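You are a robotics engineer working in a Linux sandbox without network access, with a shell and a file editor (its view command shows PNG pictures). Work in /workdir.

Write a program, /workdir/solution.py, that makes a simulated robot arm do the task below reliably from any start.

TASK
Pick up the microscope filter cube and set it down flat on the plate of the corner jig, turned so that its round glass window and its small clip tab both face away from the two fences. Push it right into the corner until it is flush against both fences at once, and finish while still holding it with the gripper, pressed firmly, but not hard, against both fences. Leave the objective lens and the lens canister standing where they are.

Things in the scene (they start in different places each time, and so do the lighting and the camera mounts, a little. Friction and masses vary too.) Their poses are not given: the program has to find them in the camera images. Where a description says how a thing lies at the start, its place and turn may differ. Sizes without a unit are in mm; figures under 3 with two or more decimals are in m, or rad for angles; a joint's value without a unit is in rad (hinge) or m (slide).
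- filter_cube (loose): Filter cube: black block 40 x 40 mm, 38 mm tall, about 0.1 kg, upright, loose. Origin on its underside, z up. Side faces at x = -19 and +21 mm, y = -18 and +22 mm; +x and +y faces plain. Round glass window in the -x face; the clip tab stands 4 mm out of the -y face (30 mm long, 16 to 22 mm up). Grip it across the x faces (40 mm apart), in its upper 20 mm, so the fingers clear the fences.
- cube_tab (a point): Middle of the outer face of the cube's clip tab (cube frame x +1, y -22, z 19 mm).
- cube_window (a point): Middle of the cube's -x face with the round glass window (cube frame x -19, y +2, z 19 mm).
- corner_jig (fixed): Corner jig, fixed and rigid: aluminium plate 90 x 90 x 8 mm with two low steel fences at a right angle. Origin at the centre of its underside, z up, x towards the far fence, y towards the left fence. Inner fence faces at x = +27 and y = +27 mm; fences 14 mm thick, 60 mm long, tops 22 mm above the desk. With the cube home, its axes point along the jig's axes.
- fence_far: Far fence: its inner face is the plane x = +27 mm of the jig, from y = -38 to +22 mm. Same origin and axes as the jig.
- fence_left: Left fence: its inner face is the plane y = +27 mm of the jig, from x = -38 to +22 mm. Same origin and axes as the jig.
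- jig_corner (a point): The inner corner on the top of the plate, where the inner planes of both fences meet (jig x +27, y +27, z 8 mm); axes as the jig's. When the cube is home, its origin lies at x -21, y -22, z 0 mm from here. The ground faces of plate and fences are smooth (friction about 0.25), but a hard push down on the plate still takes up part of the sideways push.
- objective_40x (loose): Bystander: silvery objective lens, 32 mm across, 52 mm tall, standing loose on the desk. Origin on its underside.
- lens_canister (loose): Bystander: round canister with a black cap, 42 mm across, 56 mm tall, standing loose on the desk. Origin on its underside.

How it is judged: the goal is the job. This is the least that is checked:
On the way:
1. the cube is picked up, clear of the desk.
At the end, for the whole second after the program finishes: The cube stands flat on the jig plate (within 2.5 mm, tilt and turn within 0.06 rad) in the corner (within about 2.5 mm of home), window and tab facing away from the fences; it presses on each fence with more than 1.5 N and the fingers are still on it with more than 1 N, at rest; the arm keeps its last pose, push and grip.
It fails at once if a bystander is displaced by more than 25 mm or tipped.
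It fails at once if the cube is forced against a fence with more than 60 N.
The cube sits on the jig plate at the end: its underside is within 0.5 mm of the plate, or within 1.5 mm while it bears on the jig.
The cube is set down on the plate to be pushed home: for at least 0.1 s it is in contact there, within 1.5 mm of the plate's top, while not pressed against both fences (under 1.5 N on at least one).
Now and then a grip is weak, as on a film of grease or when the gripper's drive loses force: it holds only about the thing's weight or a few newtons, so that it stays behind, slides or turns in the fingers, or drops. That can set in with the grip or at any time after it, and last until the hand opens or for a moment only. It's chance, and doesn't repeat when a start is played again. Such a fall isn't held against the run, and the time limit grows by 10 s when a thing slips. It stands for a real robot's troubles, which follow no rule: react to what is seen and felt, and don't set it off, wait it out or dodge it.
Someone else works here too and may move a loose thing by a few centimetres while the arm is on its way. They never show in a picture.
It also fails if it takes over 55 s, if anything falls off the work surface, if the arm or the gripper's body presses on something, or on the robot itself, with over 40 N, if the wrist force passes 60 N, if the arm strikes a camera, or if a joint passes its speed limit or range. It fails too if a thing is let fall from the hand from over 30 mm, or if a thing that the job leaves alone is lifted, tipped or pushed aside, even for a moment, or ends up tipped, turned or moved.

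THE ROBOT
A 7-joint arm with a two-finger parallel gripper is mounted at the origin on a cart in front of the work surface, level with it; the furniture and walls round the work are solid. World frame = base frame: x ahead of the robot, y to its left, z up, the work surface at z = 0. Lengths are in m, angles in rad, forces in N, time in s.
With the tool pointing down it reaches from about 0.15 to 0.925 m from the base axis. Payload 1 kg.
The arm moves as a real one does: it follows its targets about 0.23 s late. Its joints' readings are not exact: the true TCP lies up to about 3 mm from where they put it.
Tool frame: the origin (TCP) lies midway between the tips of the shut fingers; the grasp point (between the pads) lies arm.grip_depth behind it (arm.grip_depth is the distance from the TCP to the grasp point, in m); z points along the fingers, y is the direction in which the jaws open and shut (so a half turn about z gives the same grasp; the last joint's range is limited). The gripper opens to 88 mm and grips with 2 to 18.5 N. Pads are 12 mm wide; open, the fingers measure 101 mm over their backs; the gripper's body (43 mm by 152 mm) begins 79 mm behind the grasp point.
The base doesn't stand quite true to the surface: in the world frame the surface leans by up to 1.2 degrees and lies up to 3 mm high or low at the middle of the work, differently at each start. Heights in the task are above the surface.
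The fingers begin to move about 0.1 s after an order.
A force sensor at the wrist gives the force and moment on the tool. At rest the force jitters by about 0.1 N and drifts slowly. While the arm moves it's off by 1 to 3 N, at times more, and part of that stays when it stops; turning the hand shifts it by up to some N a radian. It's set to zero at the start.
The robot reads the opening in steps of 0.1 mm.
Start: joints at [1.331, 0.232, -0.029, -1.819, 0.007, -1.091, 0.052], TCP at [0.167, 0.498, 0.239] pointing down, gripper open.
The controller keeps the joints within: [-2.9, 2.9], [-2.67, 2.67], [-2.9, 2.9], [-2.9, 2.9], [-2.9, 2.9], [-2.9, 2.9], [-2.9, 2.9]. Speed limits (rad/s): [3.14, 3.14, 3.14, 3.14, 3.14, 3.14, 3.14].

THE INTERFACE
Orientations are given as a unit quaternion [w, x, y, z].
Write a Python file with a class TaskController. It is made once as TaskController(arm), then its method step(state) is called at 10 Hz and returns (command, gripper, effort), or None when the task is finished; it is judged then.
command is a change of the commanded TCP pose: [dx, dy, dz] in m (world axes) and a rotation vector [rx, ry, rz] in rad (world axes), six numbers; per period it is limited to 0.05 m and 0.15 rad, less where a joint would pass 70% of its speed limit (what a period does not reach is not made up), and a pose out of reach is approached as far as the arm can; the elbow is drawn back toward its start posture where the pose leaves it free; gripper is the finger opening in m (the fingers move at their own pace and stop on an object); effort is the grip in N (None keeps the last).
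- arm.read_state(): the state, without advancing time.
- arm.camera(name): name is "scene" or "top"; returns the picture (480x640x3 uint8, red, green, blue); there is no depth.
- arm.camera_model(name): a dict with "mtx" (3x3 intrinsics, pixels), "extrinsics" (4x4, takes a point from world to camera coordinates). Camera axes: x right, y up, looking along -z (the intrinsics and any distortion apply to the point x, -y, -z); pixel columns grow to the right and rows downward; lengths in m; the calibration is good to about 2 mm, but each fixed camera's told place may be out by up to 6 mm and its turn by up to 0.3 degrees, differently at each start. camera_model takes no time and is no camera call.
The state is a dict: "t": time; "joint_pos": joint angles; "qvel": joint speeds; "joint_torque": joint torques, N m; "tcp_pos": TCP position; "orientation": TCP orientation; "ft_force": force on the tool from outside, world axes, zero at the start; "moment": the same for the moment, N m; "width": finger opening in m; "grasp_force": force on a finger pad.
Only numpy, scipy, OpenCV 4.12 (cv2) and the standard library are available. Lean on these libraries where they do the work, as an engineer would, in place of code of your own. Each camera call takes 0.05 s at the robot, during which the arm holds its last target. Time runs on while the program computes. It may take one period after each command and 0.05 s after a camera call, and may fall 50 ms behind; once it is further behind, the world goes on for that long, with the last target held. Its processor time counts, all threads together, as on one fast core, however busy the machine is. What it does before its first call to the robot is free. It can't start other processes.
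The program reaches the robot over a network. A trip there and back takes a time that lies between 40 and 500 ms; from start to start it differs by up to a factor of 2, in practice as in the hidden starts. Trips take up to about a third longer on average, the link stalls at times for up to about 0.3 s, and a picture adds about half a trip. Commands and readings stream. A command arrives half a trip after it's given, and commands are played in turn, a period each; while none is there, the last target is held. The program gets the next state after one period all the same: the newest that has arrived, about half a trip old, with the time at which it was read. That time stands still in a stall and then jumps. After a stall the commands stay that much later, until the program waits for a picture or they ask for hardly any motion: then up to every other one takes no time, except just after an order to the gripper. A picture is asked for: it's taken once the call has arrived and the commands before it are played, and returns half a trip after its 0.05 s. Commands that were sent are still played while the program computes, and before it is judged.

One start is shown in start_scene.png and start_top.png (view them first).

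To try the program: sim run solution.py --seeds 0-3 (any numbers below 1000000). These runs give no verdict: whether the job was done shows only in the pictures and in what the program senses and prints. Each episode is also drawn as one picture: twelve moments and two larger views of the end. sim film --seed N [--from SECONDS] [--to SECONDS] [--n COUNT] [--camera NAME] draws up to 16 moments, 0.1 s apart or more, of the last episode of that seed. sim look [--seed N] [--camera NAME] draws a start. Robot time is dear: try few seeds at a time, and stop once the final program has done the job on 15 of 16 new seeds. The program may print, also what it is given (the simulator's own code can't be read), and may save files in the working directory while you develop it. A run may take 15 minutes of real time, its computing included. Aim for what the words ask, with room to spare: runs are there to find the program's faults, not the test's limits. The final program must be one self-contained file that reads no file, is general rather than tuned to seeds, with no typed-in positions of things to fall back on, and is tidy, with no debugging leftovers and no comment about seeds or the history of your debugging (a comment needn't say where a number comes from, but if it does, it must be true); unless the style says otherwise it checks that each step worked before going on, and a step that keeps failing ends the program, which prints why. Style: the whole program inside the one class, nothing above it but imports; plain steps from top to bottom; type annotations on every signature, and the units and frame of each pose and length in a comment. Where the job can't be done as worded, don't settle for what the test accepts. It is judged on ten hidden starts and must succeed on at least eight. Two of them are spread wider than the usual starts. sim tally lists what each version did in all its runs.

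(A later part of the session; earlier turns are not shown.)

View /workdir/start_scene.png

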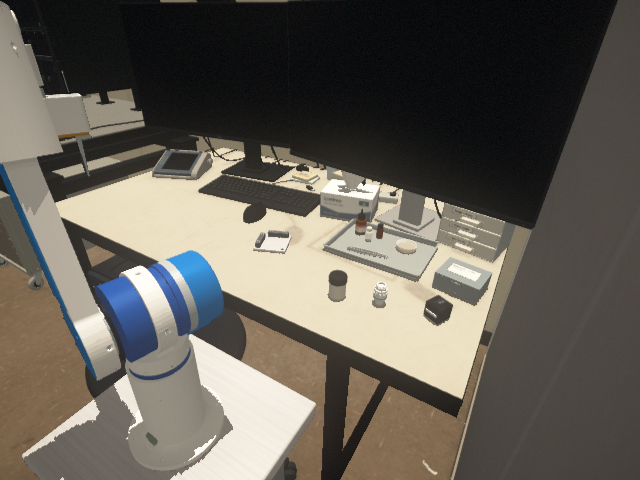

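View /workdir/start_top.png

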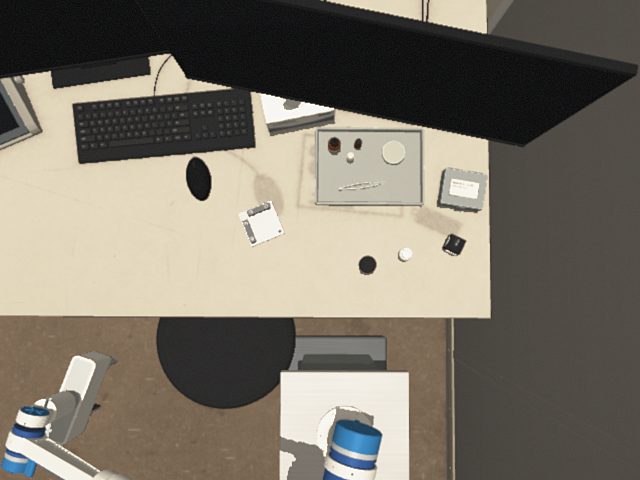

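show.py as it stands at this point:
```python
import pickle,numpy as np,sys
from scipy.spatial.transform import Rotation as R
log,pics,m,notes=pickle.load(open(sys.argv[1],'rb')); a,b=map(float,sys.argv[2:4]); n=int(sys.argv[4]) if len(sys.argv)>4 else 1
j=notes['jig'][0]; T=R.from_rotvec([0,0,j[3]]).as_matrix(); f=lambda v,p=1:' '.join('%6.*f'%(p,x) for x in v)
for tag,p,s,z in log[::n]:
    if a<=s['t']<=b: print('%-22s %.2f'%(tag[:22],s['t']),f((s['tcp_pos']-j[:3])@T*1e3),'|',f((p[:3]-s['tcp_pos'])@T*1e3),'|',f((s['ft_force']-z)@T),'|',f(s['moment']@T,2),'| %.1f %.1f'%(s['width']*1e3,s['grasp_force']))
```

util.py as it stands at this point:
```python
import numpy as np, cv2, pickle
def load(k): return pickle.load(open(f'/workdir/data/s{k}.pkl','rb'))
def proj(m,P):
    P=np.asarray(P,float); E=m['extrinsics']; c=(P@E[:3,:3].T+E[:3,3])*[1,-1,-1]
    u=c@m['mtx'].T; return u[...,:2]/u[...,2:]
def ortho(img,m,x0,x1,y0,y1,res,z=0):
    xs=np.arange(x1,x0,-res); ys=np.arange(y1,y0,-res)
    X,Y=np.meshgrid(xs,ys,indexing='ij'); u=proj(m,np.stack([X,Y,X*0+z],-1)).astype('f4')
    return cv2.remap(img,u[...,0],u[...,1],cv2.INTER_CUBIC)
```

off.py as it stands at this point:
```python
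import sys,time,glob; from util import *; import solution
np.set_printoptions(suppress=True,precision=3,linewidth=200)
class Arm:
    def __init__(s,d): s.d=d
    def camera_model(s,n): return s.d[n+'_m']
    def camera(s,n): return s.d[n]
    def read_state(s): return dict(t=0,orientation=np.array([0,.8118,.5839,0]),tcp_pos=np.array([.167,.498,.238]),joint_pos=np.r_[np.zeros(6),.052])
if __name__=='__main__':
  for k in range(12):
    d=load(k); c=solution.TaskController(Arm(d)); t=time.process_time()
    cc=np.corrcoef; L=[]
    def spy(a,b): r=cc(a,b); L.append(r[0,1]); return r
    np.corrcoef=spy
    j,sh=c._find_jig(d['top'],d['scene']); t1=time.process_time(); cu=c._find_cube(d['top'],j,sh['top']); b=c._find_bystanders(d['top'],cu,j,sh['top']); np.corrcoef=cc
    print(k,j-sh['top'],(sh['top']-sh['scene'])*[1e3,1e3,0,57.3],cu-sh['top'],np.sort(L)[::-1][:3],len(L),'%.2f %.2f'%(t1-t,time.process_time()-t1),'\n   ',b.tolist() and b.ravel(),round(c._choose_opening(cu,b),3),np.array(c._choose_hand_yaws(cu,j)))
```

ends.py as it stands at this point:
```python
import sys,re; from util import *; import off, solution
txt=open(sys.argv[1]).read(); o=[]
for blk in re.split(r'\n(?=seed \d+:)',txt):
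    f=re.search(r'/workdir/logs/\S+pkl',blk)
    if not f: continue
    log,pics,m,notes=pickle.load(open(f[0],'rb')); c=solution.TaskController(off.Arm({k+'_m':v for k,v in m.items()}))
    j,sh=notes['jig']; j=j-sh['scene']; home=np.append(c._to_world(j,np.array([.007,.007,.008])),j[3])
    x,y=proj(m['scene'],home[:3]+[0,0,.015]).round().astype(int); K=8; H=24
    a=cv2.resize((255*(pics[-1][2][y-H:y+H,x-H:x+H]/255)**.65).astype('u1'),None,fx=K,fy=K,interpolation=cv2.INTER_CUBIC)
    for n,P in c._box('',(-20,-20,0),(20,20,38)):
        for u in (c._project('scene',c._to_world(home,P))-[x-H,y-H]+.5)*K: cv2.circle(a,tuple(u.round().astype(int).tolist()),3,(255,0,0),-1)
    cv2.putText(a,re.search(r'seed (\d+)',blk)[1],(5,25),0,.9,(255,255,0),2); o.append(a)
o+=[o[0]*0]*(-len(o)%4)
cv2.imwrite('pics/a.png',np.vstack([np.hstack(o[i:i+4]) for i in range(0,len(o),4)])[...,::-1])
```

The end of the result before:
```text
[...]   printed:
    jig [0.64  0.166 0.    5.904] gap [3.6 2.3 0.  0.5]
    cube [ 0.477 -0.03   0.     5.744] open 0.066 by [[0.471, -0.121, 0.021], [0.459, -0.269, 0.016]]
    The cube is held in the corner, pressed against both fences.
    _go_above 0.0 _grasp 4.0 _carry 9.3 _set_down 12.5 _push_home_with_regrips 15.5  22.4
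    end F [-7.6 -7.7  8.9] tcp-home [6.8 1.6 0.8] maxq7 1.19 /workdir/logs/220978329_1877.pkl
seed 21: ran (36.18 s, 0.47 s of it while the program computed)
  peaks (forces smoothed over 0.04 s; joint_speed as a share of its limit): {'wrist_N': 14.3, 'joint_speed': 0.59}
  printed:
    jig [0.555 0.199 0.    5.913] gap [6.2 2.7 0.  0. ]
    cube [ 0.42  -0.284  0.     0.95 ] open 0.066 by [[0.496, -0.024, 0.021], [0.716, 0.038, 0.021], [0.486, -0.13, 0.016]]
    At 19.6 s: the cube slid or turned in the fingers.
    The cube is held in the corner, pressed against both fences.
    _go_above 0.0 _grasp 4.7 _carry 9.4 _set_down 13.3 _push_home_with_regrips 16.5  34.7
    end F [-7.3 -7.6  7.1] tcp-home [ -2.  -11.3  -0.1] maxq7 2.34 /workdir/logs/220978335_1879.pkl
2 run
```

```bash
cd /workdir; python3 show.py logs/220978335_1879.pkl 16.4 20; sed -i 's/k=.017 if c\[1\]>-.15 else -.017/k=-.013 if c[1]>-.15 else .013/' bias.txt; cat solution.py wrap.txt bias.txt > dev_bias.py; sim run dev_bias.py --seeds 4,21 | grep -v drawn
```

```text
_set_down/_feel_down   16.43  -13.9  -13.2   27.8 |   -0.1   -0.8   -1.0 |   -1.0   -0.1    3.8 |  -0.06   0.12  -0.03 | 39.9 18.5
_push_home_with_regrip 16.52  -13.5  -12.8   27.6 |   -0.6   -1.2   -0.8 |   -1.9   -0.1    7.9 |  -0.10   0.21  -0.04 | 39.9 18.5
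_push_home_with_regrip 16.62  -13.2  -12.6   27.4 |   -1.1   -1.4   -0.6 |   -1.6   -0.2    8.3 |  -0.04   0.26  -0.00 | 40.0 6.5
_push_home_with_regrip 16.73  -13.2  -12.6   27.4 |   -1.2   -1.4   -0.6 |   -1.9   -0.7    8.9 |  -0.05   0.31  -0.01 | 40.0 6.5
_push_home_with_regrip 16.82  -13.2  -12.6   27.4 |   -1.3   -1.4   -0.6 |   -1.4   -0.4    9.0 |  -0.01   0.23   0.01 | 40.0 6.5
_push_home_with_regrip 16.93  -13.2  -12.6   27.4 |   -1.4   -1.4   -0.6 |   -1.4   -0.2    8.4 |  -0.00   0.16  -0.00 | 40.0 6.5
_push_home_with_regrip 17.02  -13.2  -12.6   27.4 |   -1.5   -1.4   -0.6 |   -1.4   -0.3    7.8 |  -0.05   0.16   0.00 | 40.0 6.5
_push_home_with_regrip 17.12  -13.2  -12.6   27.4 |   -1.6   -1.4   -0.7 |   -1.3   -0.5    7.4 |  -0.07   0.19   0.02 | 40.0 6.5
_push_home_with_regrip 17.23  -13.2  -12.6   27.4 |   -1.7   -1.5   -0.7 |   -1.0   -0.3    7.1 |  -0.05   0.11   0.00 | 40.0 6.5
_push_home_with_regrip 17.32  -13.2  -12.6   27.4 |   -1.7   -1.5   -0.7 |   -0.7   -0.3    6.8 |  -0.03   0.06   0.00 | 40.0 6.5
_push_home_with_regrip 17.43  -14.2  -13.3   26.6 |   -0.9   -0.9   -0.2 |    0.0    0.1    1.4 |   0.04  -0.06  -0.01 | 40.0 6.5
_push_home_with_regrip 17.52  -14.6  -13.6   26.3 |   -0.6   -0.7   -0.0 |    0.3    0.1    1.6 |   0.04  -0.05  -0.01 | 40.0 6.5
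_push_home_with_regrip 17.62  -14.8  -13.7   26.2 |   -0.5   -0.7   -0.1 |    0.4    0.3    1.7 |   0.04  -0.04  -0.01 | 40.0 6.5
_push_home_with_regrip 17.73  -15.1  -13.8   26.2 |   -0.3   -0.6   -0.3 |    0.2    0.3    1.2 |   0.04  -0.03   0.02 | 40.0 6.5
_push_home_with_regrip 17.82  -15.4  -14.0   26.2 |   -0.1   -0.6   -0.5 |    0.2    0.1    0.8 |   0.03  -0.03  -0.02 | 40.0 6.5
_push_home_with_regrip 17.93  -15.5  -14.0   26.2 |   -0.2   -0.7   -0.7 |    0.0   -0.0    0.7 |   0.02  -0.04   0.00 | 40.0 6.5
_push_home_with_regrip 18.02  -15.5  -14.0   26.2 |   -0.4   -0.9   -0.9 |   -0.1    0.0    0.6 |   0.03  -0.01  -0.01 | 40.0 6.5
_push_home_with_regrip 18.12  -15.5  -14.0   26.2 |   -0.5   -1.0   -1.1 |    0.1    0.1    1.3 |   0.03   0.01  -0.03 | 40.0 6.5
_push_home_with_regrip 18.23  -15.5  -14.0   26.2 |   -0.7   -1.1   -1.3 |    0.0    0.1    1.4 |   0.05  -0.01  -0.01 | 40.0 6.5
_push_home_with_regrip 18.32  -15.5  -14.0   26.1 |   -0.8   -1.2   -1.3 |    0.2    0.1    1.5 |   0.06  -0.04  -0.01 | 40.0 6.5
_push_home_with_regrip 18.43  -15.6  -14.2   25.9 |   -0.8   -1.1   -1.3 |    0.3    0.0    1.5 |   0.05  -0.04  -0.00 | 40.0 6.5
_push_home_with_regrip 18.52  -15.8  -14.4   25.7 |   -0.7   -1.1   -1.3 |    0.3   -0.1    1.7 |   0.04  -0.04  -0.00 | 40.0 6.5
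_push_home_with_regrip 18.62  -16.0  -14.5   25.5 |   -0.6   -1.0   -1.2 |    0.1    0.0    1.7 |   0.06  -0.05  -0.01 | 40.0 6.5
_push_home_with_regrip 18.73  -16.1  -14.7   25.3 |   -0.6   -1.0   -1.2 |    0.5    0.2    1.6 |   0.05  -0.05  -0.01 | 40.0 6.5
_push_home_with_regrip 18.82  -16.3  -14.8   25.1 |   -0.5   -1.0   -1.2 |    0.6   -0.0    1.6 |   0.06  -0.05   0.00 | 40.0 6.5
_push_home_with_regrip 18.93  -16.4  -14.9   25.0 |   -0.5   -1.0   -1.2 |    0.4   -0.0    1.7 |   0.05  -0.09  -0.02 | 40.0 6.5
_push_home_with_regrip 19.02  -16.5  -15.0   24.8 |   -0.5   -1.0   -1.2 |    0.4   -0.2    1.7 |   0.05  -0.05  -0.02 | 40.0 6.5
_push_home_with_regrip 19.12  -16.6  -15.1   24.7 |   -0.5   -1.1   -1.3 |    0.3    0.0    1.6 |   0.05  -0.04  -0.02 | 40.0 6.5
_push_home_with_regrip 19.23  -16.7  -15.2   24.5 |   -0.5   -1.1   -1.3 |    0.6    0.1    1.7 |   0.05  -0.07  -0.00 | 40.0 6.5
_push_home_with_regrip 19.32  -16.8  -15.3   24.4 |   -0.5   -1.1   -1.3 |    0.4   -0.2    1.8 |   0.06  -0.05  -0.01 | 40.0 6.5
_push_home_with_regrip 19.43  -16.9  -15.4   24.2 |   -0.5   -1.1   -1.3 |    0.5    0.1    1.5 |   0.07  -0.04  -0.02 | 40.0 6.5
_push_home_with_regrip 19.52  -17.0  -15.5   24.1 |   -0.5   -1.1   -1.3 |    0.5    0.1    1.8 |   0.06  -0.06  -0.01 | 40.0 6.5
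_push_home_with_regrip 19.62  -17.1  -15.7   23.9 |   -0.2   -0.5   -0.6 |    0.5    0.1    1.7 |   0.05  -0.05  -0.03 | 40.0 6.5
_push_home_with_regrip 19.73  -17.1  -15.8   23.8 |    0.1    0.1    0.1 |    0.6    0.1    1.9 |   0.06  -0.06  -0.01 | 40.0 7.3
_push_home_with_regrip 19.82  -17.2  -15.8   23.7 |    0.1    0.2    0.2 |    0.5   -0.0    1.9 |   0.07  -0.05  -0.01 | 40.0 7.3
_push_home_with_regrip 19.93  -17.2  -15.8   23.7 |    0.1    0.2    0.2 |    0.3   -0.1    2.0 |   0.02  -0.05  -0.01 | 40.0 7.3
seed 4: ran (39.32 s, 0.41 s of it while the program computed)
  peaks (forces smoothed over 0.04 s; joint_speed as a share of its limit): {'wrist_N': 16.46, 'joint_speed': 0.32}
  printed:
    jig [0.64  0.166 0.    5.904] gap [3.6 2.3 0.  0.5]
    cube [ 0.451 -0.014  0.     5.744] open 0.066 by [[0.471, -0.121, 0.021], [0.459, -0.269, 0.016]]
    shifted [ 0.006  -0.0036  0.0052  0.    ]
    shifted [ 0.006  -0.0036  0.0064  0.    ]
    At 22.6 s: the cube slid or turned in the fingers.
    The cube is held in the corner, pressed against both fences.
    _go_above 0.0 _grasp 4.0 _carry 13.8 _set_down 17.0 _push_home_with_regrips 20.0  37.8
    end F [-7.7 -7.5  8.8] tcp-home [ 6.9 -0.3  1. ] maxq7 1.16 /workdir/logs/221083729_1944.pkl
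seed 21: ran (27.37 s, 0.48 s of it while the program computed)
  peaks (forces smoothed over 0.04 s; joint_speed as a share of its limit): {'wrist_N': 12.54, 'joint_speed': 0.58}
  printed:
    jig [0.555 0.199 0.    5.913] gap [6.2 2.7 0.  0. ]
    cube [ 0.438 -0.259  0.     0.95 ] open 0.066 by [[0.496, -0.024, 0.021], [0.716, 0.038, 0.021], [0.486, -0.13, 0.016]]
    shifted [-0.0041 -0.0057  0.0043  0.    ]
    shifted [-0.0041 -0.0057  0.0051  0.    ]
    The cube is held in the corner, pressed against both fences.
    _go_above 0.0 _grasp 4.7 _carry 13.7 _set_down 17.6 _push_home_with_regrips 20.8  25.9
    end F [-7.1 -7.6  8.1] tcp-home [-2.  -9.  -0.7] maxq7 2.33 /workdir/logs/221083731_1945.pkl
2 run
```

```bash
cd /workdir; python3 show.py logs/221083729_1944.pkl 19.8 23; python3 show.py logs/221083729_1944.pkl 23 38 3
```

```text
_set_down/_feel_down   19.80  -14.0  -13.5   29.3 |   -0.0   -0.5   -4.0 |   -0.2    0.2   -0.1 |   0.01   0.01   0.01 | 39.9 18.5
_set_down/_feel_down   19.89  -13.8  -13.4   29.2 |   -0.2   -0.6   -1.0 |   -0.7   -0.1    4.3 |  -0.01   0.19   0.02 | 39.9 18.5
_push_home_with_regrip 19.99  -13.5  -13.2   29.1 |   -0.6   -0.8   -0.9 |   -1.2   -0.5    8.9 |  -0.07   0.42   0.01 | 39.9 18.5
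_push_home_with_regrip 20.10  -13.2  -13.1   29.1 |   -0.9   -0.9   -0.9 |   -1.4   -0.2    8.6 |  -0.09   0.40   0.01 | 40.0 6.5
_push_home_with_regrip 20.19  -13.2  -13.1   29.1 |   -1.0   -0.9   -0.9 |   -1.3   -0.2    8.5 |  -0.07   0.35   0.01 | 40.0 6.5
_push_home_with_regrip 20.29  -13.3  -13.1   28.9 |   -1.0   -0.9   -0.9 |    0.1    0.2    1.9 |   0.02   0.02   0.00 | 40.0 6.5
_push_home_with_regrip 20.40  -13.4  -13.2   28.7 |   -1.1   -1.0   -0.8 |    0.4    0.2    2.0 |   0.00  -0.01  -0.01 | 40.0 6.5
_push_home_with_regrip 20.49  -13.5  -13.2   28.7 |   -1.0   -1.0   -0.9 |    0.3    0.3    1.8 |   0.02  -0.04   0.00 | 40.0 6.5
_push_home_with_regrip 20.60  -13.7  -13.2   28.7 |   -1.0   -1.1   -1.1 |    0.4    0.3    1.7 |   0.04  -0.05  -0.01 | 40.0 6.5
_push_home_with_regrip 20.69  -13.8  -13.3   28.6 |   -0.9   -1.1   -1.1 |    0.7    0.3    1.9 |   0.02  -0.03  -0.01 | 40.0 6.5
_push_home_with_regrip 20.79  -14.2  -13.5   28.4 |   -0.7   -0.9   -1.1 |    0.2    0.2    2.0 |   0.03  -0.03  -0.00 | 40.0 6.5
_push_home_with_regrip 20.89  -14.5  -13.7   28.2 |   -0.5   -0.8   -1.1 |    0.5    0.3    2.0 |   0.02  -0.02   0.01 | 40.0 6.5
_push_home_with_regrip 21.00  -14.7  -13.8   28.0 |   -0.4   -0.8   -1.1 |    0.4    0.2    2.0 |   0.03  -0.03  -0.01 | 40.0 6.5
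_push_home_with_regrip 21.09  -14.7  -13.9   27.9 |   -0.4   -0.8   -1.1 |    0.4    0.2    1.9 |   0.02  -0.03  -0.01 | 40.0 6.5
_push_home_with_regrip 21.20  -14.8  -13.9   27.8 |   -0.5   -0.8   -1.1 |    0.3    0.2    2.0 |   0.01  -0.03  -0.01 | 40.0 6.5
_push_home_with_regrip 21.29  -14.9  -14.1   27.5 |   -0.4   -0.8   -1.0 |    0.2   -0.1    2.3 |  -0.00  -0.02   0.00 | 40.0 6.5
_push_home_with_regrip 21.39  -15.0  -14.2   27.3 |   -0.4   -0.8   -0.9 |    0.2    0.3    2.2 |   0.02  -0.02   0.01 | 40.0 6.5
_push_home_with_regrip 21.49  -15.1  -14.2   27.1 |   -0.5   -0.8   -0.9 |    0.1    0.3    2.2 |   0.02  -0.05   0.01 | 40.0 6.5
_push_home_with_regrip 21.60  -15.3  -14.3   27.0 |   -0.5   -0.8   -0.9 |    0.2    0.1    2.2 |   0.02  -0.04  -0.01 | 40.0 6.5
_push_home_with_regrip 21.70  -15.4  -14.4   26.8 |   -0.5   -0.8   -1.0 |    0.2    0.2    2.1 |   0.02  -0.03  -0.00 | 40.0 6.5
_push_home_with_regrip 21.80  -15.5  -14.4   26.7 |   -0.4   -0.8   -1.0 |    0.4    0.4    2.3 |   0.01  -0.01  -0.00 | 40.0 6.5
_push_home_with_regrip 21.90  -15.6  -14.5   26.5 |   -0.4   -0.8   -0.9 |    0.5    0.4    2.2 |   0.02  -0.05   0.00 | 40.0 6.5
_push_home_with_regrip 21.99  -15.7  -14.6   26.4 |   -0.4   -0.8   -1.0 |    0.3    0.4    2.2 |   0.01  -0.02  -0.03 | 40.0 6.5
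_push_home_with_regrip 22.09  -15.8  -14.7   26.3 |   -0.4   -0.8   -1.0 |    0.7    0.3    2.0 |   0.02  -0.04   0.01 | 40.0 6.5
_push_home_with_regrip 22.19  -15.9  -14.7   26.1 |   -0.4   -0.8   -0.9 |    0.6    0.4    2.1 |   0.02  -0.03  -0.01 | 40.0 6.5
_push_home_with_regrip 22.30  -16.0  -14.8   26.0 |   -0.4   -0.8   -0.9 |    0.5    0.4    2.0 |   0.02  -0.03  -0.00 | 40.0 6.5
_push_home_with_regrip 22.39  -16.1  -14.9   25.8 |   -0.4   -0.8   -0.9 |    0.5    0.4    2.2 |   0.03  -0.04  -0.00 | 40.0 6.5
_push_home_with_regrip 22.49  -16.2  -14.9   25.7 |   -0.4   -0.8   -0.9 |    0.4    0.4    2.3 |   0.03  -0.04   0.00 | 40.0 6.5
_push_home_with_regrip 22.59  -16.2  -15.0   25.5 |    0.0    0.0    0.0 |    0.5    0.2    1.9 |   0.03  -0.05  -0.00 | 40.0 6.5
_push_home_with_regrip 22.69  -16.3  -15.0   25.4 |    0.1    0.0    0.1 |    0.4    0.3    2.4 |   0.02  -0.01  -0.01 | 39.9 18.5
_push_home_with_regrip 22.80  -16.3  -15.0   25.4 |    0.1    0.0    0.1 |    0.3    0.2    2.7 |   0.02  -0.02  -0.01 | 39.9 18.5
_push_home_with_regrip 22.90  -16.3  -15.0   25.4 |    0.1    0.0    0.1 |    0.5    0.3    2.5 |   0.00  -0.05   0.00 | 39.9 18.5
_push_home_with_regrip 22.99  -16.4  -15.0   25.4 |    0.2    0.0    0.1 |    0.4    0.3    2.4 |   0.01  -0.03  -0.01 | 39.9 18.5
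_push_home_with_regrip 23.19  -17.0  -15.0   25.2 |    0.8    0.0    3.1 |    0.0    0.1    1.4 |   0.00   0.01  -0.01 | 50.5 0.0
_push_home_with_regrip 23.50  -17.3  -15.0   26.1 |    1.0    0.0   25.6 |   -0.1    0.2    1.1 |  -0.01   0.01   0.00 | 51.9 0.0
_push_home_with_regrip 23.79  -16.2  -14.2   45.2 |   -0.0   -0.8    9.3 |    0.3   -0.1    1.4 |   0.01   0.01  -0.00 | 51.9 0.0
_push_home_with_regrip 24.10  -16.4  -14.3   54.1 |    0.1   -0.7    0.4 |    0.2    0.1    1.2 |  -0.00   0.03   0.01 | 51.9 0.0
_push_home_with_regrip 24.39  -16.2  -14.6   54.7 |   -0.0   -0.4   -0.2 |   -0.0    0.0    1.0 |   0.01   0.02   0.01 | 34.6 0.0
_push_home_with_regrip 24.69  -16.2  -14.5   54.9 |   -0.1   -0.4   -0.4 |    0.0    0.3    1.1 |   0.00   0.01  -0.02 | 0.5 0.0
_push_home_with_regrip 24.99  -16.2  -14.5   54.9 |   -0.1   -0.5   -1.7 |    0.1   -0.2   -0.1 |   0.02   0.00   0.01 | 0.5 0.0
_push_home_with_regrip 25.30  -16.1  -14.4   54.9 |   -0.2   -0.6   -4.0 |   -0.0   -0.1   -0.2 |   0.00   0.01   0.00 | 0.5 0.0
_push_home_with_regrip 25.60  -15.4  -13.9   52.9 |   -0.8   -1.1   -4.0 |   -0.1   -0.1    0.1 |  -0.00  -0.00  -0.01 | 0.5 0.0
_push_home_with_regrip 25.90  -16.0  -14.3   50.1 |   -0.2   -0.7   -4.0 |    0.2   -0.2    0.3 |  -0.01   0.00  -0.01 | 0.5 0.0
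_push_home_with_regrip 26.19  -16.3  -14.3   47.4 |    0.0   -0.7   -4.0 |    0.2   -0.1   -0.0 |  -0.01  -0.00  -0.01 | 0.5 0.0
_push_home_with_regrip 26.50  -15.8  -14.2   45.7 |   -0.4   -0.8    1.6 |   -1.7   -0.6    6.2 |  -0.10   0.26  -0.01 | 0.5 3.1
_push_home_with_regrip 26.79  -15.6  -14.1   45.8 |   -0.6   -0.8    4.0 |    0.3    0.5    2.8 |   0.11  -0.07  -0.00 | 0.5 1.3
_push_home_with_regrip 27.09  -17.0  -15.3   48.3 |    0.7    0.3    1.4 |   -0.0   -0.2    0.2 |   0.00  -0.00   0.01 | 0.5 0.0
_push_home_with_regrip 27.39  -16.4  -14.7   49.8 |    0.2   -0.2   -0.1 |    0.1   -0.1    0.2 |  -0.00   0.01   0.01 | 36.1 0.0
_push_home_with_regrip 27.69  -16.2  -14.6   50.1 |   -0.0   -0.4   -3.0 |    0.0   -0.1    0.2 |  -0.01  -0.01  -0.01 | 53.9 0.0
_push_home_with_regrip 28.00  -15.7  -14.1   50.0 |   -0.6   -0.9   -4.0 |   -0.1   -0.2    0.2 |   0.01  -0.00  -0.01 | 54.0 0.0
_push_home_with_regrip 28.29  -15.5  -13.9   47.4 |   -0.8   -1.1   -4.0 |    0.1   -0.2    0.0 |   0.01  -0.00  -0.00 | 54.0 0.0
_push_home_with_regrip 28.59  -16.1  -14.4   44.5 |   -0.1   -0.6   -2.8 |    0.0   -0.1    0.1 |  -0.02   0.01  -0.00 | 54.0 0.0
_push_home_with_regrip 28.89  -16.1  -14.4   42.3 |   -0.1   -0.6  -13.5 |   -0.1   -0.2    0.2 |  -0.02   0.01   0.01 | 54.0 0.0
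_push_home_with_regrip 29.20  -16.4  -14.6   32.3 |    0.1   -0.4   -3.6 |   -0.2   -0.1    0.0 |  -0.00  -0.00  -0.01 | 54.0 0.0
_push_home_with_regrip 29.49  -16.2  -14.5   29.4 |   -0.1   -0.5   -0.7 |   -0.1   -0.0   -0.1 |  -0.00   0.01  -0.01 | 54.0 0.0
_push_home_with_regrip 29.80  -16.2  -14.4   29.3 |   -0.4   -0.9   -1.0 |    0.0   -0.1    0.2 |   0.00   0.03  -0.01 | 40.0 6.5
_push_home_with_regrip 30.09  -16.1  -14.4   29.3 |   -0.9   -1.3   -1.6 |   -0.4   -0.6    2.7 |  -0.03   0.17   0.00 | 40.0 6.5
_push_home_with_regrip 30.39  -16.1  -14.4   29.2 |   -1.3   -1.5   -1.7 |   -1.7   -0.9    8.2 |  -0.09   0.44  -0.01 | 40.0 6.5
_push_home_with_regrip 30.69  -16.1  -14.4   29.2 |   -1.6   -1.6   -1.6 |   -1.6   -0.8    9.6 |  -0.10   0.48   0.00 | 40.0 6.5
_push_home_with_regrip 31.00  -16.1  -14.4   29.2 |   -1.8   -1.6   -1.5 |   -1.4   -0.6    9.0 |  -0.05   0.39   0.01 | 40.0 6.5
_push_home_with_regrip 31.30  -16.1  -14.4   29.2 |   -1.9   -1.6   -1.4 |   -0.9   -0.0    8.3 |  -0.01   0.32   0.00 | 40.0 6.5
_push_home_with_regrip 31.59  -16.1  -14.4   29.2 |   -2.0   -1.6   -1.4 |   -0.6   -0.1    7.8 |   0.03   0.27  -0.00 | 40.0 6.5
_push_home_with_regrip 31.90  -16.2  -14.4   29.2 |   -0.2    0.2   -1.4 |   -0.6   -0.2    7.7 |   0.01   0.27  -0.01 | 39.9 18.5
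_push_home_with_regrip 32.20  -16.1  -14.4   29.2 |    2.5    3.0   -1.4 |   -0.8   -0.4    6.2 |  -0.05   0.29   0.01 | 39.9 18.5
_push_home_with_regrip 32.50  -13.9  -12.8   29.2 |    2.9    4.0   -1.4 |   -1.1   -1.1    6.2 |  -0.12   0.30  -0.00 | 39.9 18.5
_push_home_with_regrip 32.80  -10.9  -10.6   29.1 |    2.6    4.6   -1.4 |   -1.1   -0.7    6.4 |  -0.12   0.31  -0.00 | 39.9 18.5
_push_home_with_regrip 33.09   -8.2   -8.0   29.1 |    2.7    4.6   -1.4 |   -1.1   -1.2    6.3 |  -0.15   0.29   0.00 | 39.9 18.5
_push_home_with_regrip 33.39   -5.5   -5.2   29.0 |    2.7    4.6   -1.4 |   -0.7   -1.2    5.9 |  -0.14   0.29  -0.02 | 39.9 18.5
_push_home_with_regrip 33.70   -2.8   -2.4   29.0 |    2.7    4.4   -1.5 |   -0.6   -1.2    6.4 |  -0.17   0.28   0.01 | 39.9 18.5
_push_home_with_regrip 33.99   -0.2    0.4   28.9 |    2.8    4.4   -1.5 |   -0.7   -1.0    6.2 |  -0.15   0.28   0.01 | 39.9 18.5
_push_home_with_regrip 34.29    2.3    3.1   28.9 |    2.9    4.3   -1.5 |   -1.1   -1.0    6.4 |  -0.15   0.28  -0.01 | 39.9 18.5
_push_home_with_regrip 34.60    5.0    6.0   28.8 |    3.0    4.1   -1.5 |   -0.6   -1.1    6.3 |  -0.15   0.30   0.01 | 39.9 18.5
_push_home_with_regrip 34.90    7.2    6.6   28.8 |    3.4    5.3   -1.4 |   -2.6   -4.9    8.9 |  -0.76   0.50   0.09 | 39.9 18.5
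_push_home_with_regrip 35.19   10.2    6.6   28.8 |    3.2    5.3   -1.1 |   -3.0   -6.5   10.0 |  -1.07   0.56   0.16 | 39.9 18.5
_push_home_with_regrip 35.49   13.2    6.6   28.7 |    2.9    5.4   -0.9 |   -2.8   -5.4    8.5 |  -0.93   0.51   0.12 | 39.9 18.5
_push_home_with_regrip 35.80   13.7    6.6   28.8 |    3.2    5.9   -0.3 |   -6.9   -6.7   11.7 |  -1.14   1.17   0.11 | 39.9 18.5
_push_home_with_regrip 36.10   13.8    6.6   28.8 |    3.4    6.2    0.1 |   -8.5   -7.3   12.5 |  -1.27   1.40   0.13 | 39.9 18.5
_push_home_with_regrip 36.39   13.8    6.6   28.9 |    3.6    6.5    0.5 |   -8.5   -7.6   11.3 |  -1.30   1.40   0.12 | 39.9 18.5
_push_home_with_regrip 36.70   13.8    6.7   28.9 |    3.7    6.6    0.8 |   -8.0   -7.5   10.4 |  -1.31   1.40   0.15 | 39.9 18.5
_push_home_with_regrip 36.99   13.8    6.7   28.9 |    3.8    6.8    1.0 |   -7.8   -7.6    9.9 |  -1.32   1.35   0.14 | 39.9 18.5
_push_home_with_regrip 37.27   13.8    6.7   28.9 |    3.9    6.9    1.2 |   -7.8   -7.5    9.3 |  -1.33   1.33   0.14 | 39.9 18.5
_push_home_with_regrip 37.59   13.9    6.7   28.9 |    4.0    6.9    1.3 |   -7.8   -7.5    8.8 |  -1.33   1.33   0.15 | 39.9 18.5
```

```bash
cd /workdir; cat solution.py wrap.txt > dev.py; sim run dev.py --seeds 30-37 > o2.txt; grep -v drawn o2.txt; python3 ends.py o2.txt
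```

View /workdir/pics/a.png

```text
seed 30: ran (37.74 s, 0.53 s of it while the program computed)
  peaks (forces smoothed over 0.04 s; joint_speed as a share of its limit): {'wrist_N': 18.85, 'joint_speed': 0.49}
  printed:
    jig [0.459 0.1   0.    0.092] gap [6.8 2.6 0.  0.4]
    cube [ 0.496 -0.107  0.     2.102] open 0.066 by [[0.456, -0.276, 0.021], [0.704, 0.032, 0.021], [0.428, -0.154, 0.016]]
    At 10.7 s: the cube slipped out of the fingers.
    cube [ 0.493 -0.101  0.     2.05 ] open 0.066 by [[0.456, -0.276, 0.021], [0.704, 0.032, 0.021], [0.428, -0.154, 0.016]]
    The cube is held in the corner, pressed against both fences.
    _go_above 0.0 _grasp 4.4 _carry 10.1 _let_go_and_step_aside 10.7 _go_above 12.7 _grasp 15.6 _carry 21.5 _set_down 25.6 _push_home_with_regrips 29.2  36.3
    end F [-6.7 -8.1  7. ] tcp-home [ 5.3  5.4 -0.7] maxq7 1.76 /workdir/logs/221203779_2028.pkl
seed 31: ran (31.26 s, 0.72 s of it while the program computed)
  peaks (forces smoothed over 0.04 s; joint_speed as a share of its limit): {'wrist_N': 19.25, 'joint_speed': 0.56}; upsets: ['filter_cube was moved 18 mm at 3.0 s']
  printed:
    jig [ 0.585  0.216  0.    -0.014] gap [-1.2  5.   0.  -0.1]
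    At 4.7 s: the cube has been moved.
    cube [ 0.507 -0.223  0.     0.558] open 0.066 by [[0.467, -0.018, 0.021], [0.713, 0.036, 0.021], [0.501, -0.158, 0.016]]
    The cube is held in the corner, pressed against both fences.
    _go_above 0.0 _let_go_and_step_aside 4.7 _go_above 7.2 _grasp 10.3 _carry 16.3 _set_down 20.0 _push_home_with_regrips 22.9  29.7
    end F [-7.5 -6.8  7.5] tcp-home [-5.7 -3.3  4.5] maxq7 2.64 /workdir/logs/221203779_2030.pkl
seed 32: ran (23.75 s, 0.39 s of it while the program computed)
  peaks (forces smoothed over 0.04 s; joint_speed as a share of its limit): {'wrist_N': 20.07, 'joint_speed': 0.28}
  printed:
    jig [0.575 0.253 0.    6.123] gap [ -4.2 -11.2   0.    0.4]
    cube [ 0.442 -0.112  0.     3.713] open 0.066 by [[0.49, 0.026, 0.021], [0.71, 0.038, 0.021], [0.504, -0.248, 0.016]]
    The cube is held in the corner, pressed against both fences.
    _go_above 0.0 _grasp 4.1 _carry 9.3 _set_down 13.8 _push_home_with_regrips 16.5  22.3
    end F [-7.8 -7.5  8.5] tcp-home [  1.  -18.3   2.5] maxq7 0.95 /workdir/logs/221203776_2033.pkl
seed 33: ran (30.07 s, 0.57 s of it while the program computed)
  peaks (forces smoothed over 0.04 s; joint_speed as a share of its limit): {'wrist_N': 18.94, 'joint_speed': 0.61}; upsets: ['filter_cube was moved 18 mm at 3.1 s']
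  printed:
    jig [0.447 0.213 0.    6.056] gap [ 0.1 -7.5  0.  -0.3]
    At 4.7 s: the cube has been moved.
    cube [ 0.403 -0.325  0.     1.803] open 0.066 by [[0.481, 0.001, 0.021], [0.451, -0.131, 0.016]]
    The cube is held in the corner, pressed against both fences.
    _go_above 0.0 _let_go_and_step_aside 4.7 _go_above 7.2 _grasp 10.1 _carry 15.1 _set_down 19.6 _push_home_with_regrips 22.5  28.6
    end F [-6.9 -7.5  7.4] tcp-home [ 0.3  0.8 -1. ] maxq7 2.28 /workdir/logs/221203778_2036.pkl
seed 34: ran (26.99 s, 0.47 s of it while the program computed)
  peaks (forces smoothed over 0.04 s; joint_speed as a share of its limit): {'wrist_N': 19.41, 'joint_speed': 0.55}
  printed:
    jig [0.405 0.278 0.    0.136] gap [1.5 7.2 0.  0.2]
    cube [ 0.411 -0.086  0.     1.505] open 0.066 by [[0.478, -0.278, 0.021], [0.486, -0.01, 0.016]]
    The cube is held in the corner, pressed against both fences.
    _go_above 0.0 _grasp 4.1 _carry 9.9 _set_down 13.6 _push_home_with_regrips 17.4  25.5
    end F [-6.6 -7.1  6.7] tcp-home [ 5.7  8.3 -0.8] maxq7 2.10 /workdir/logs/221270803_2071.pkl
seed 35: ran (29.46 s, 0.67 s of it while the program computed)
  peaks (forces smoothed over 0.04 s; joint_speed as a share of its limit): {'wrist_N': 13.9, 'joint_speed': 0.52}; upsets: ['filter_cube was moved 22 mm at 2.5 s']
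  printed:
    jig [0.451 0.101 0.    0.397] gap [ 2.5 -6.7  0.  -0.5]
    At 4.3 s: the cube has been moved.
    cube [ 0.492 -0.143  0.     2.059] open 0.066 by [[0.506, -0.267, 0.021], [0.438, -0.177, 0.016]]
    The cube is held in the corner, pressed against both fences.
    _go_above 0.0 _let_go_and_step_aside 4.3 _go_above 6.7 _grasp 9.5 _carry 14.9 _set_down 18.6 _push_home_with_regrips 21.4  28.0
    end F [-6.9 -8.   6.8] tcp-home [1.4 1.6 1.8] maxq7 1.46 /workdir/logs/221285551_2079.pkl
seed 36: ran (26.92 s, 0.62 s of it while the program computed)
  peaks (forces smoothed over 0.04 s; joint_speed as a share of its limit): {'wrist_N': 17.34, 'joint_speed': 0.49}
  printed:
    jig [0.452 0.109 0.    6.194] gap [0. 0. 0. 0.]
    cube [ 0.477 -0.303  0.    -0.103] open 0.066 by [[0.444, -0.128, 0.021], [0.702, 0.028, 0.021], [0.476, -0.06, 0.016]]
    The cube is held in the corner, pressed against both fences.
    _go_above 0.0 _grasp 5.0 _carry 10.8 _set_down 14.6 _push_home_with_regrips 18.0  25.4
    end F [-7.3 -7.6  6.9] tcp-home [5.6 0.6 2. ] maxq7 2.15 /workdir/logs/221288473_2082.pkl
seed 37: ran (46.39 s, 0.49 s of it while the program computed)
  peaks (forces smoothed over 0.04 s; joint_speed as a share of its limit): {'wrist_N': 16.75, 'joint_speed': 0.61}
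  printed:
    jig [0.403 0.294 0.    0.181] gap [-10.4 -11.9   0.   -0. ]
    cube [ 0.484 -0.175  0.     2.371] open 0.066 by [[0.414, -0.289, 0.021], [0.71, 0.029, 0.021], [0.442, 0.003, 0.016]]
    At 10.2 s: the cube slipped out of the fingers.
    cube [ 0.482 -0.173  0.     2.352] open 0.066 by [[0.414, -0.289, 0.021], [0.71, 0.029, 0.021], [0.442, 0.003, 0.016]]
    At 32.0 s: the cube slid or turned in the fingers.
    The cube is held in the corner, pressed against both fences.
    _go_above 0.0 _grasp 4.3 _carry 9.6 _let_go_and_step_aside 10.2 _go_above 12.2 _grasp 15.0 _carry 20.3 _set_down 24.9 _push_home_with_regrips 28.6  45.0
    end F [-7.2 -7.1  7.7] tcp-home [-0.6 -2.5 -4.2] maxq7 2.07 /workdir/logs/221310755_2095.pkl
8 run
```

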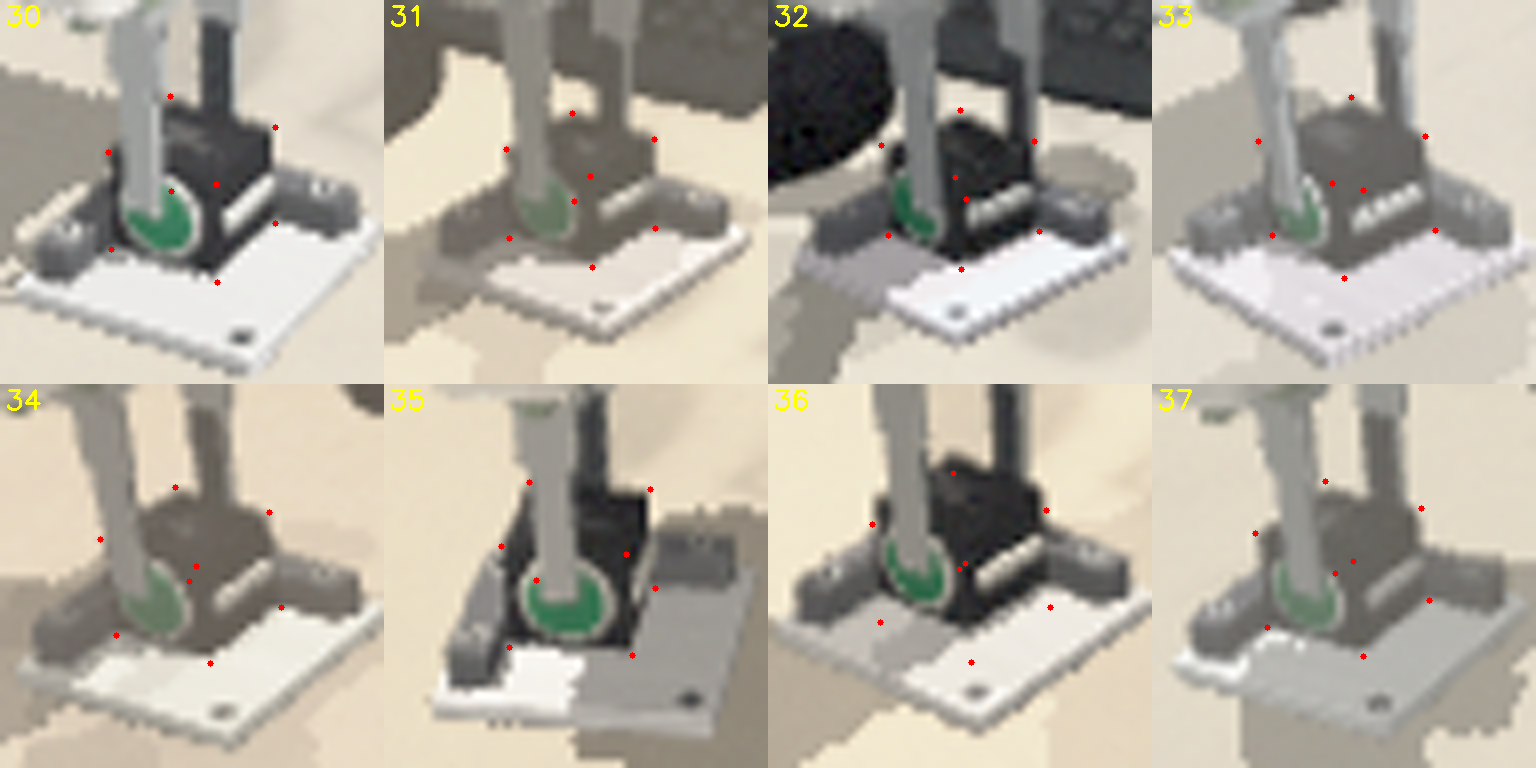

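```bash
cd /workdir; cat > reg.py <<'E'
import re,sys; from util import *; import off, solution
np.set_printoptions(suppress=True,precision=2,linewidth=200)
A=[];B=[];N=[]
txt=''.join(open(f).read() for f in sys.argv[1:])
for blk in re.split(r'\n(?=seed \d+:)',txt):
    f=re.search(r'/workdir/logs/\S+pkl',blk)
    if not f: continue
    log,pics,m,notes=pickle.load(open(f[0],'rb')); d={k+'_m':v for k,v in m.items()}; c=solution.TaskController(off.Arm(d))
    j,sh=notes['jig']; gap=(sh['top']-sh['scene'])[:2]*1e3
    if not gap.any(): continue
    cu=np.array(re.findall(r'cube \[([^\]]*)\]',blk)[-1].split(),float)
    e=(c._to_local(j,log[-1][2]['tcp_pos'])-[.007,.007,.029])*1e3
    s=j[:2]-np.linalg.inv(m['scene']['extrinsics'])[:2,3]; s/=np.linalg.norm(s); al=s*(gap@s); pe=gap-al
    ex=c._turn(j[3])[:2,0]; dy=c._turn(j[3])[:2,1]-c._turn(cu[3])[:2,1]
    rows=[(ex,e[0],1)]+([(dy,e[1],.6)] if 'slid' not in blk else [])
    print(blk[:8],'gap',gap,'e',e,'ex',ex,'dy',dy)
    for v,err,w in rows: A.append(w*np.array([v@pe,v@al,v[0],v[1]])); B.append(w*(err+v@sh['top'][:2]*1e3)); N.append(w*err)
A=np.array(A);B=np.array(B); print('top only',np.sqrt(np.mean(B**2)),'now',np.sqrt(np.mean(np.square(N))))
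for k in (2,4):
    x=np.linalg.lstsq(A[:,:k],B)[0]; r=A[:,:k]@x-B; print(x,r.std(),np.sqrt(np.diag(np.linalg.inv(A[:,:k].T@A[:,:k])))*r.std())
E
python3 reg.py o1.txt o2.txt; python3 - <<'E'
from util import *; import off, solution
log,pics,m,notes=pickle.load(open('logs/221288473_2082.pkl','rb')); c=solution.TaskController(off.Arm({k+'_m':v for k,v in m.items()}))
f=c._fit
def spy(*a,**k): r=f(*a,**k); print(a[1],r); return r
c._fit=spy; c._find_jig(pics[0][2],pics[1][2])
E
```

```text
seed 20: gap [6.73 5.92] e [ 1.51  3.95 -1.68] ex [1.   0.03] dy [-1.02  0.87]
seed 21: gap [6.25 2.72] e [-1.94 -9.3  -1.77] ex [ 0.93 -0.36] dy [1.18 0.36]
seed 22: gap [-10.95  -3.03] e [5.67 2.67 0.83] ex [0.99 0.13] dy [0.15 0.03]
seed 23: gap [-1.03  5.03] e [-0.27  2.75  0.07] ex [ 0.94 -0.34] dy [1.31 1.2 ]
seed 24: gap [-0.99 -6.57] e [  5.36 -13.77   2.57] ex [1.   0.01] dy [-0.99  0.8 ]
seed 25: gap [-1.5  -5.87] e [ 6.01 10.81  0.2 ] ex [ 0.99 -0.12] dy [1.06 0.64]
seed 26: gap [-5.44 -3.05] e [ 7.57  1.23 -3.78] ex [0.98 0.19] dy [0.01 0.  ]
seed 27: gap [-0.3   7.04] e [-0.36 -4.16  4.25] ex [ 0.99 -0.16] dy [1.09 1.36]
seed 30: gap [6.77 2.56] e [ 5.3   5.39 -1.71] ex [1.   0.09] dy [0.8  1.46]
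seed 31: gap [-1.22  5.04] e [-5.7  -3.3   3.48] ex [ 1.   -0.01] dy [0.54 0.15]
seed 32: gap [ -4.23 -11.2 ] e [  0.97 -18.32   1.46] ex [ 0.99 -0.16] dy [-0.38  1.83]
seed 33: gap [ 0.1  -7.49] e [ 0.26  0.77 -2.  ] ex [ 0.97 -0.23] dy [1.2 1.2]
seed 34: gap [1.48 7.23] e [ 5.73  8.25 -1.82] ex [0.99 0.14] dy [0.86 0.92]
seed 35: gap [ 2.46 -6.66] e [1.37 1.56 0.85] ex [0.92 0.39] dy [0.5  1.39]
seed 37: gap [-10.41 -11.95] e [-0.64 -2.5  -5.24] ex [0.98 0.18] dy [0.53 1.69]
top only 5.1066859803089555 now 4.529833374773666
[1.18 0.18] 4.080081867362258 [0.32 0.16]
[ 1.12  0.21  2.08 -0.17] 3.8663419277824342 [0.33 0.15 0.94 1.81]
top (array([0.452, 0.109, 0.   , 6.194]), np.float64(0.9178459636144728))
scene (array([0.452, 0.106, 0.   , 6.219]), np.float64(0.5422803733815218))
scene (array([0.447, 0.105, 0.   , 6.192]), np.float64(0.5893716511231812))
```

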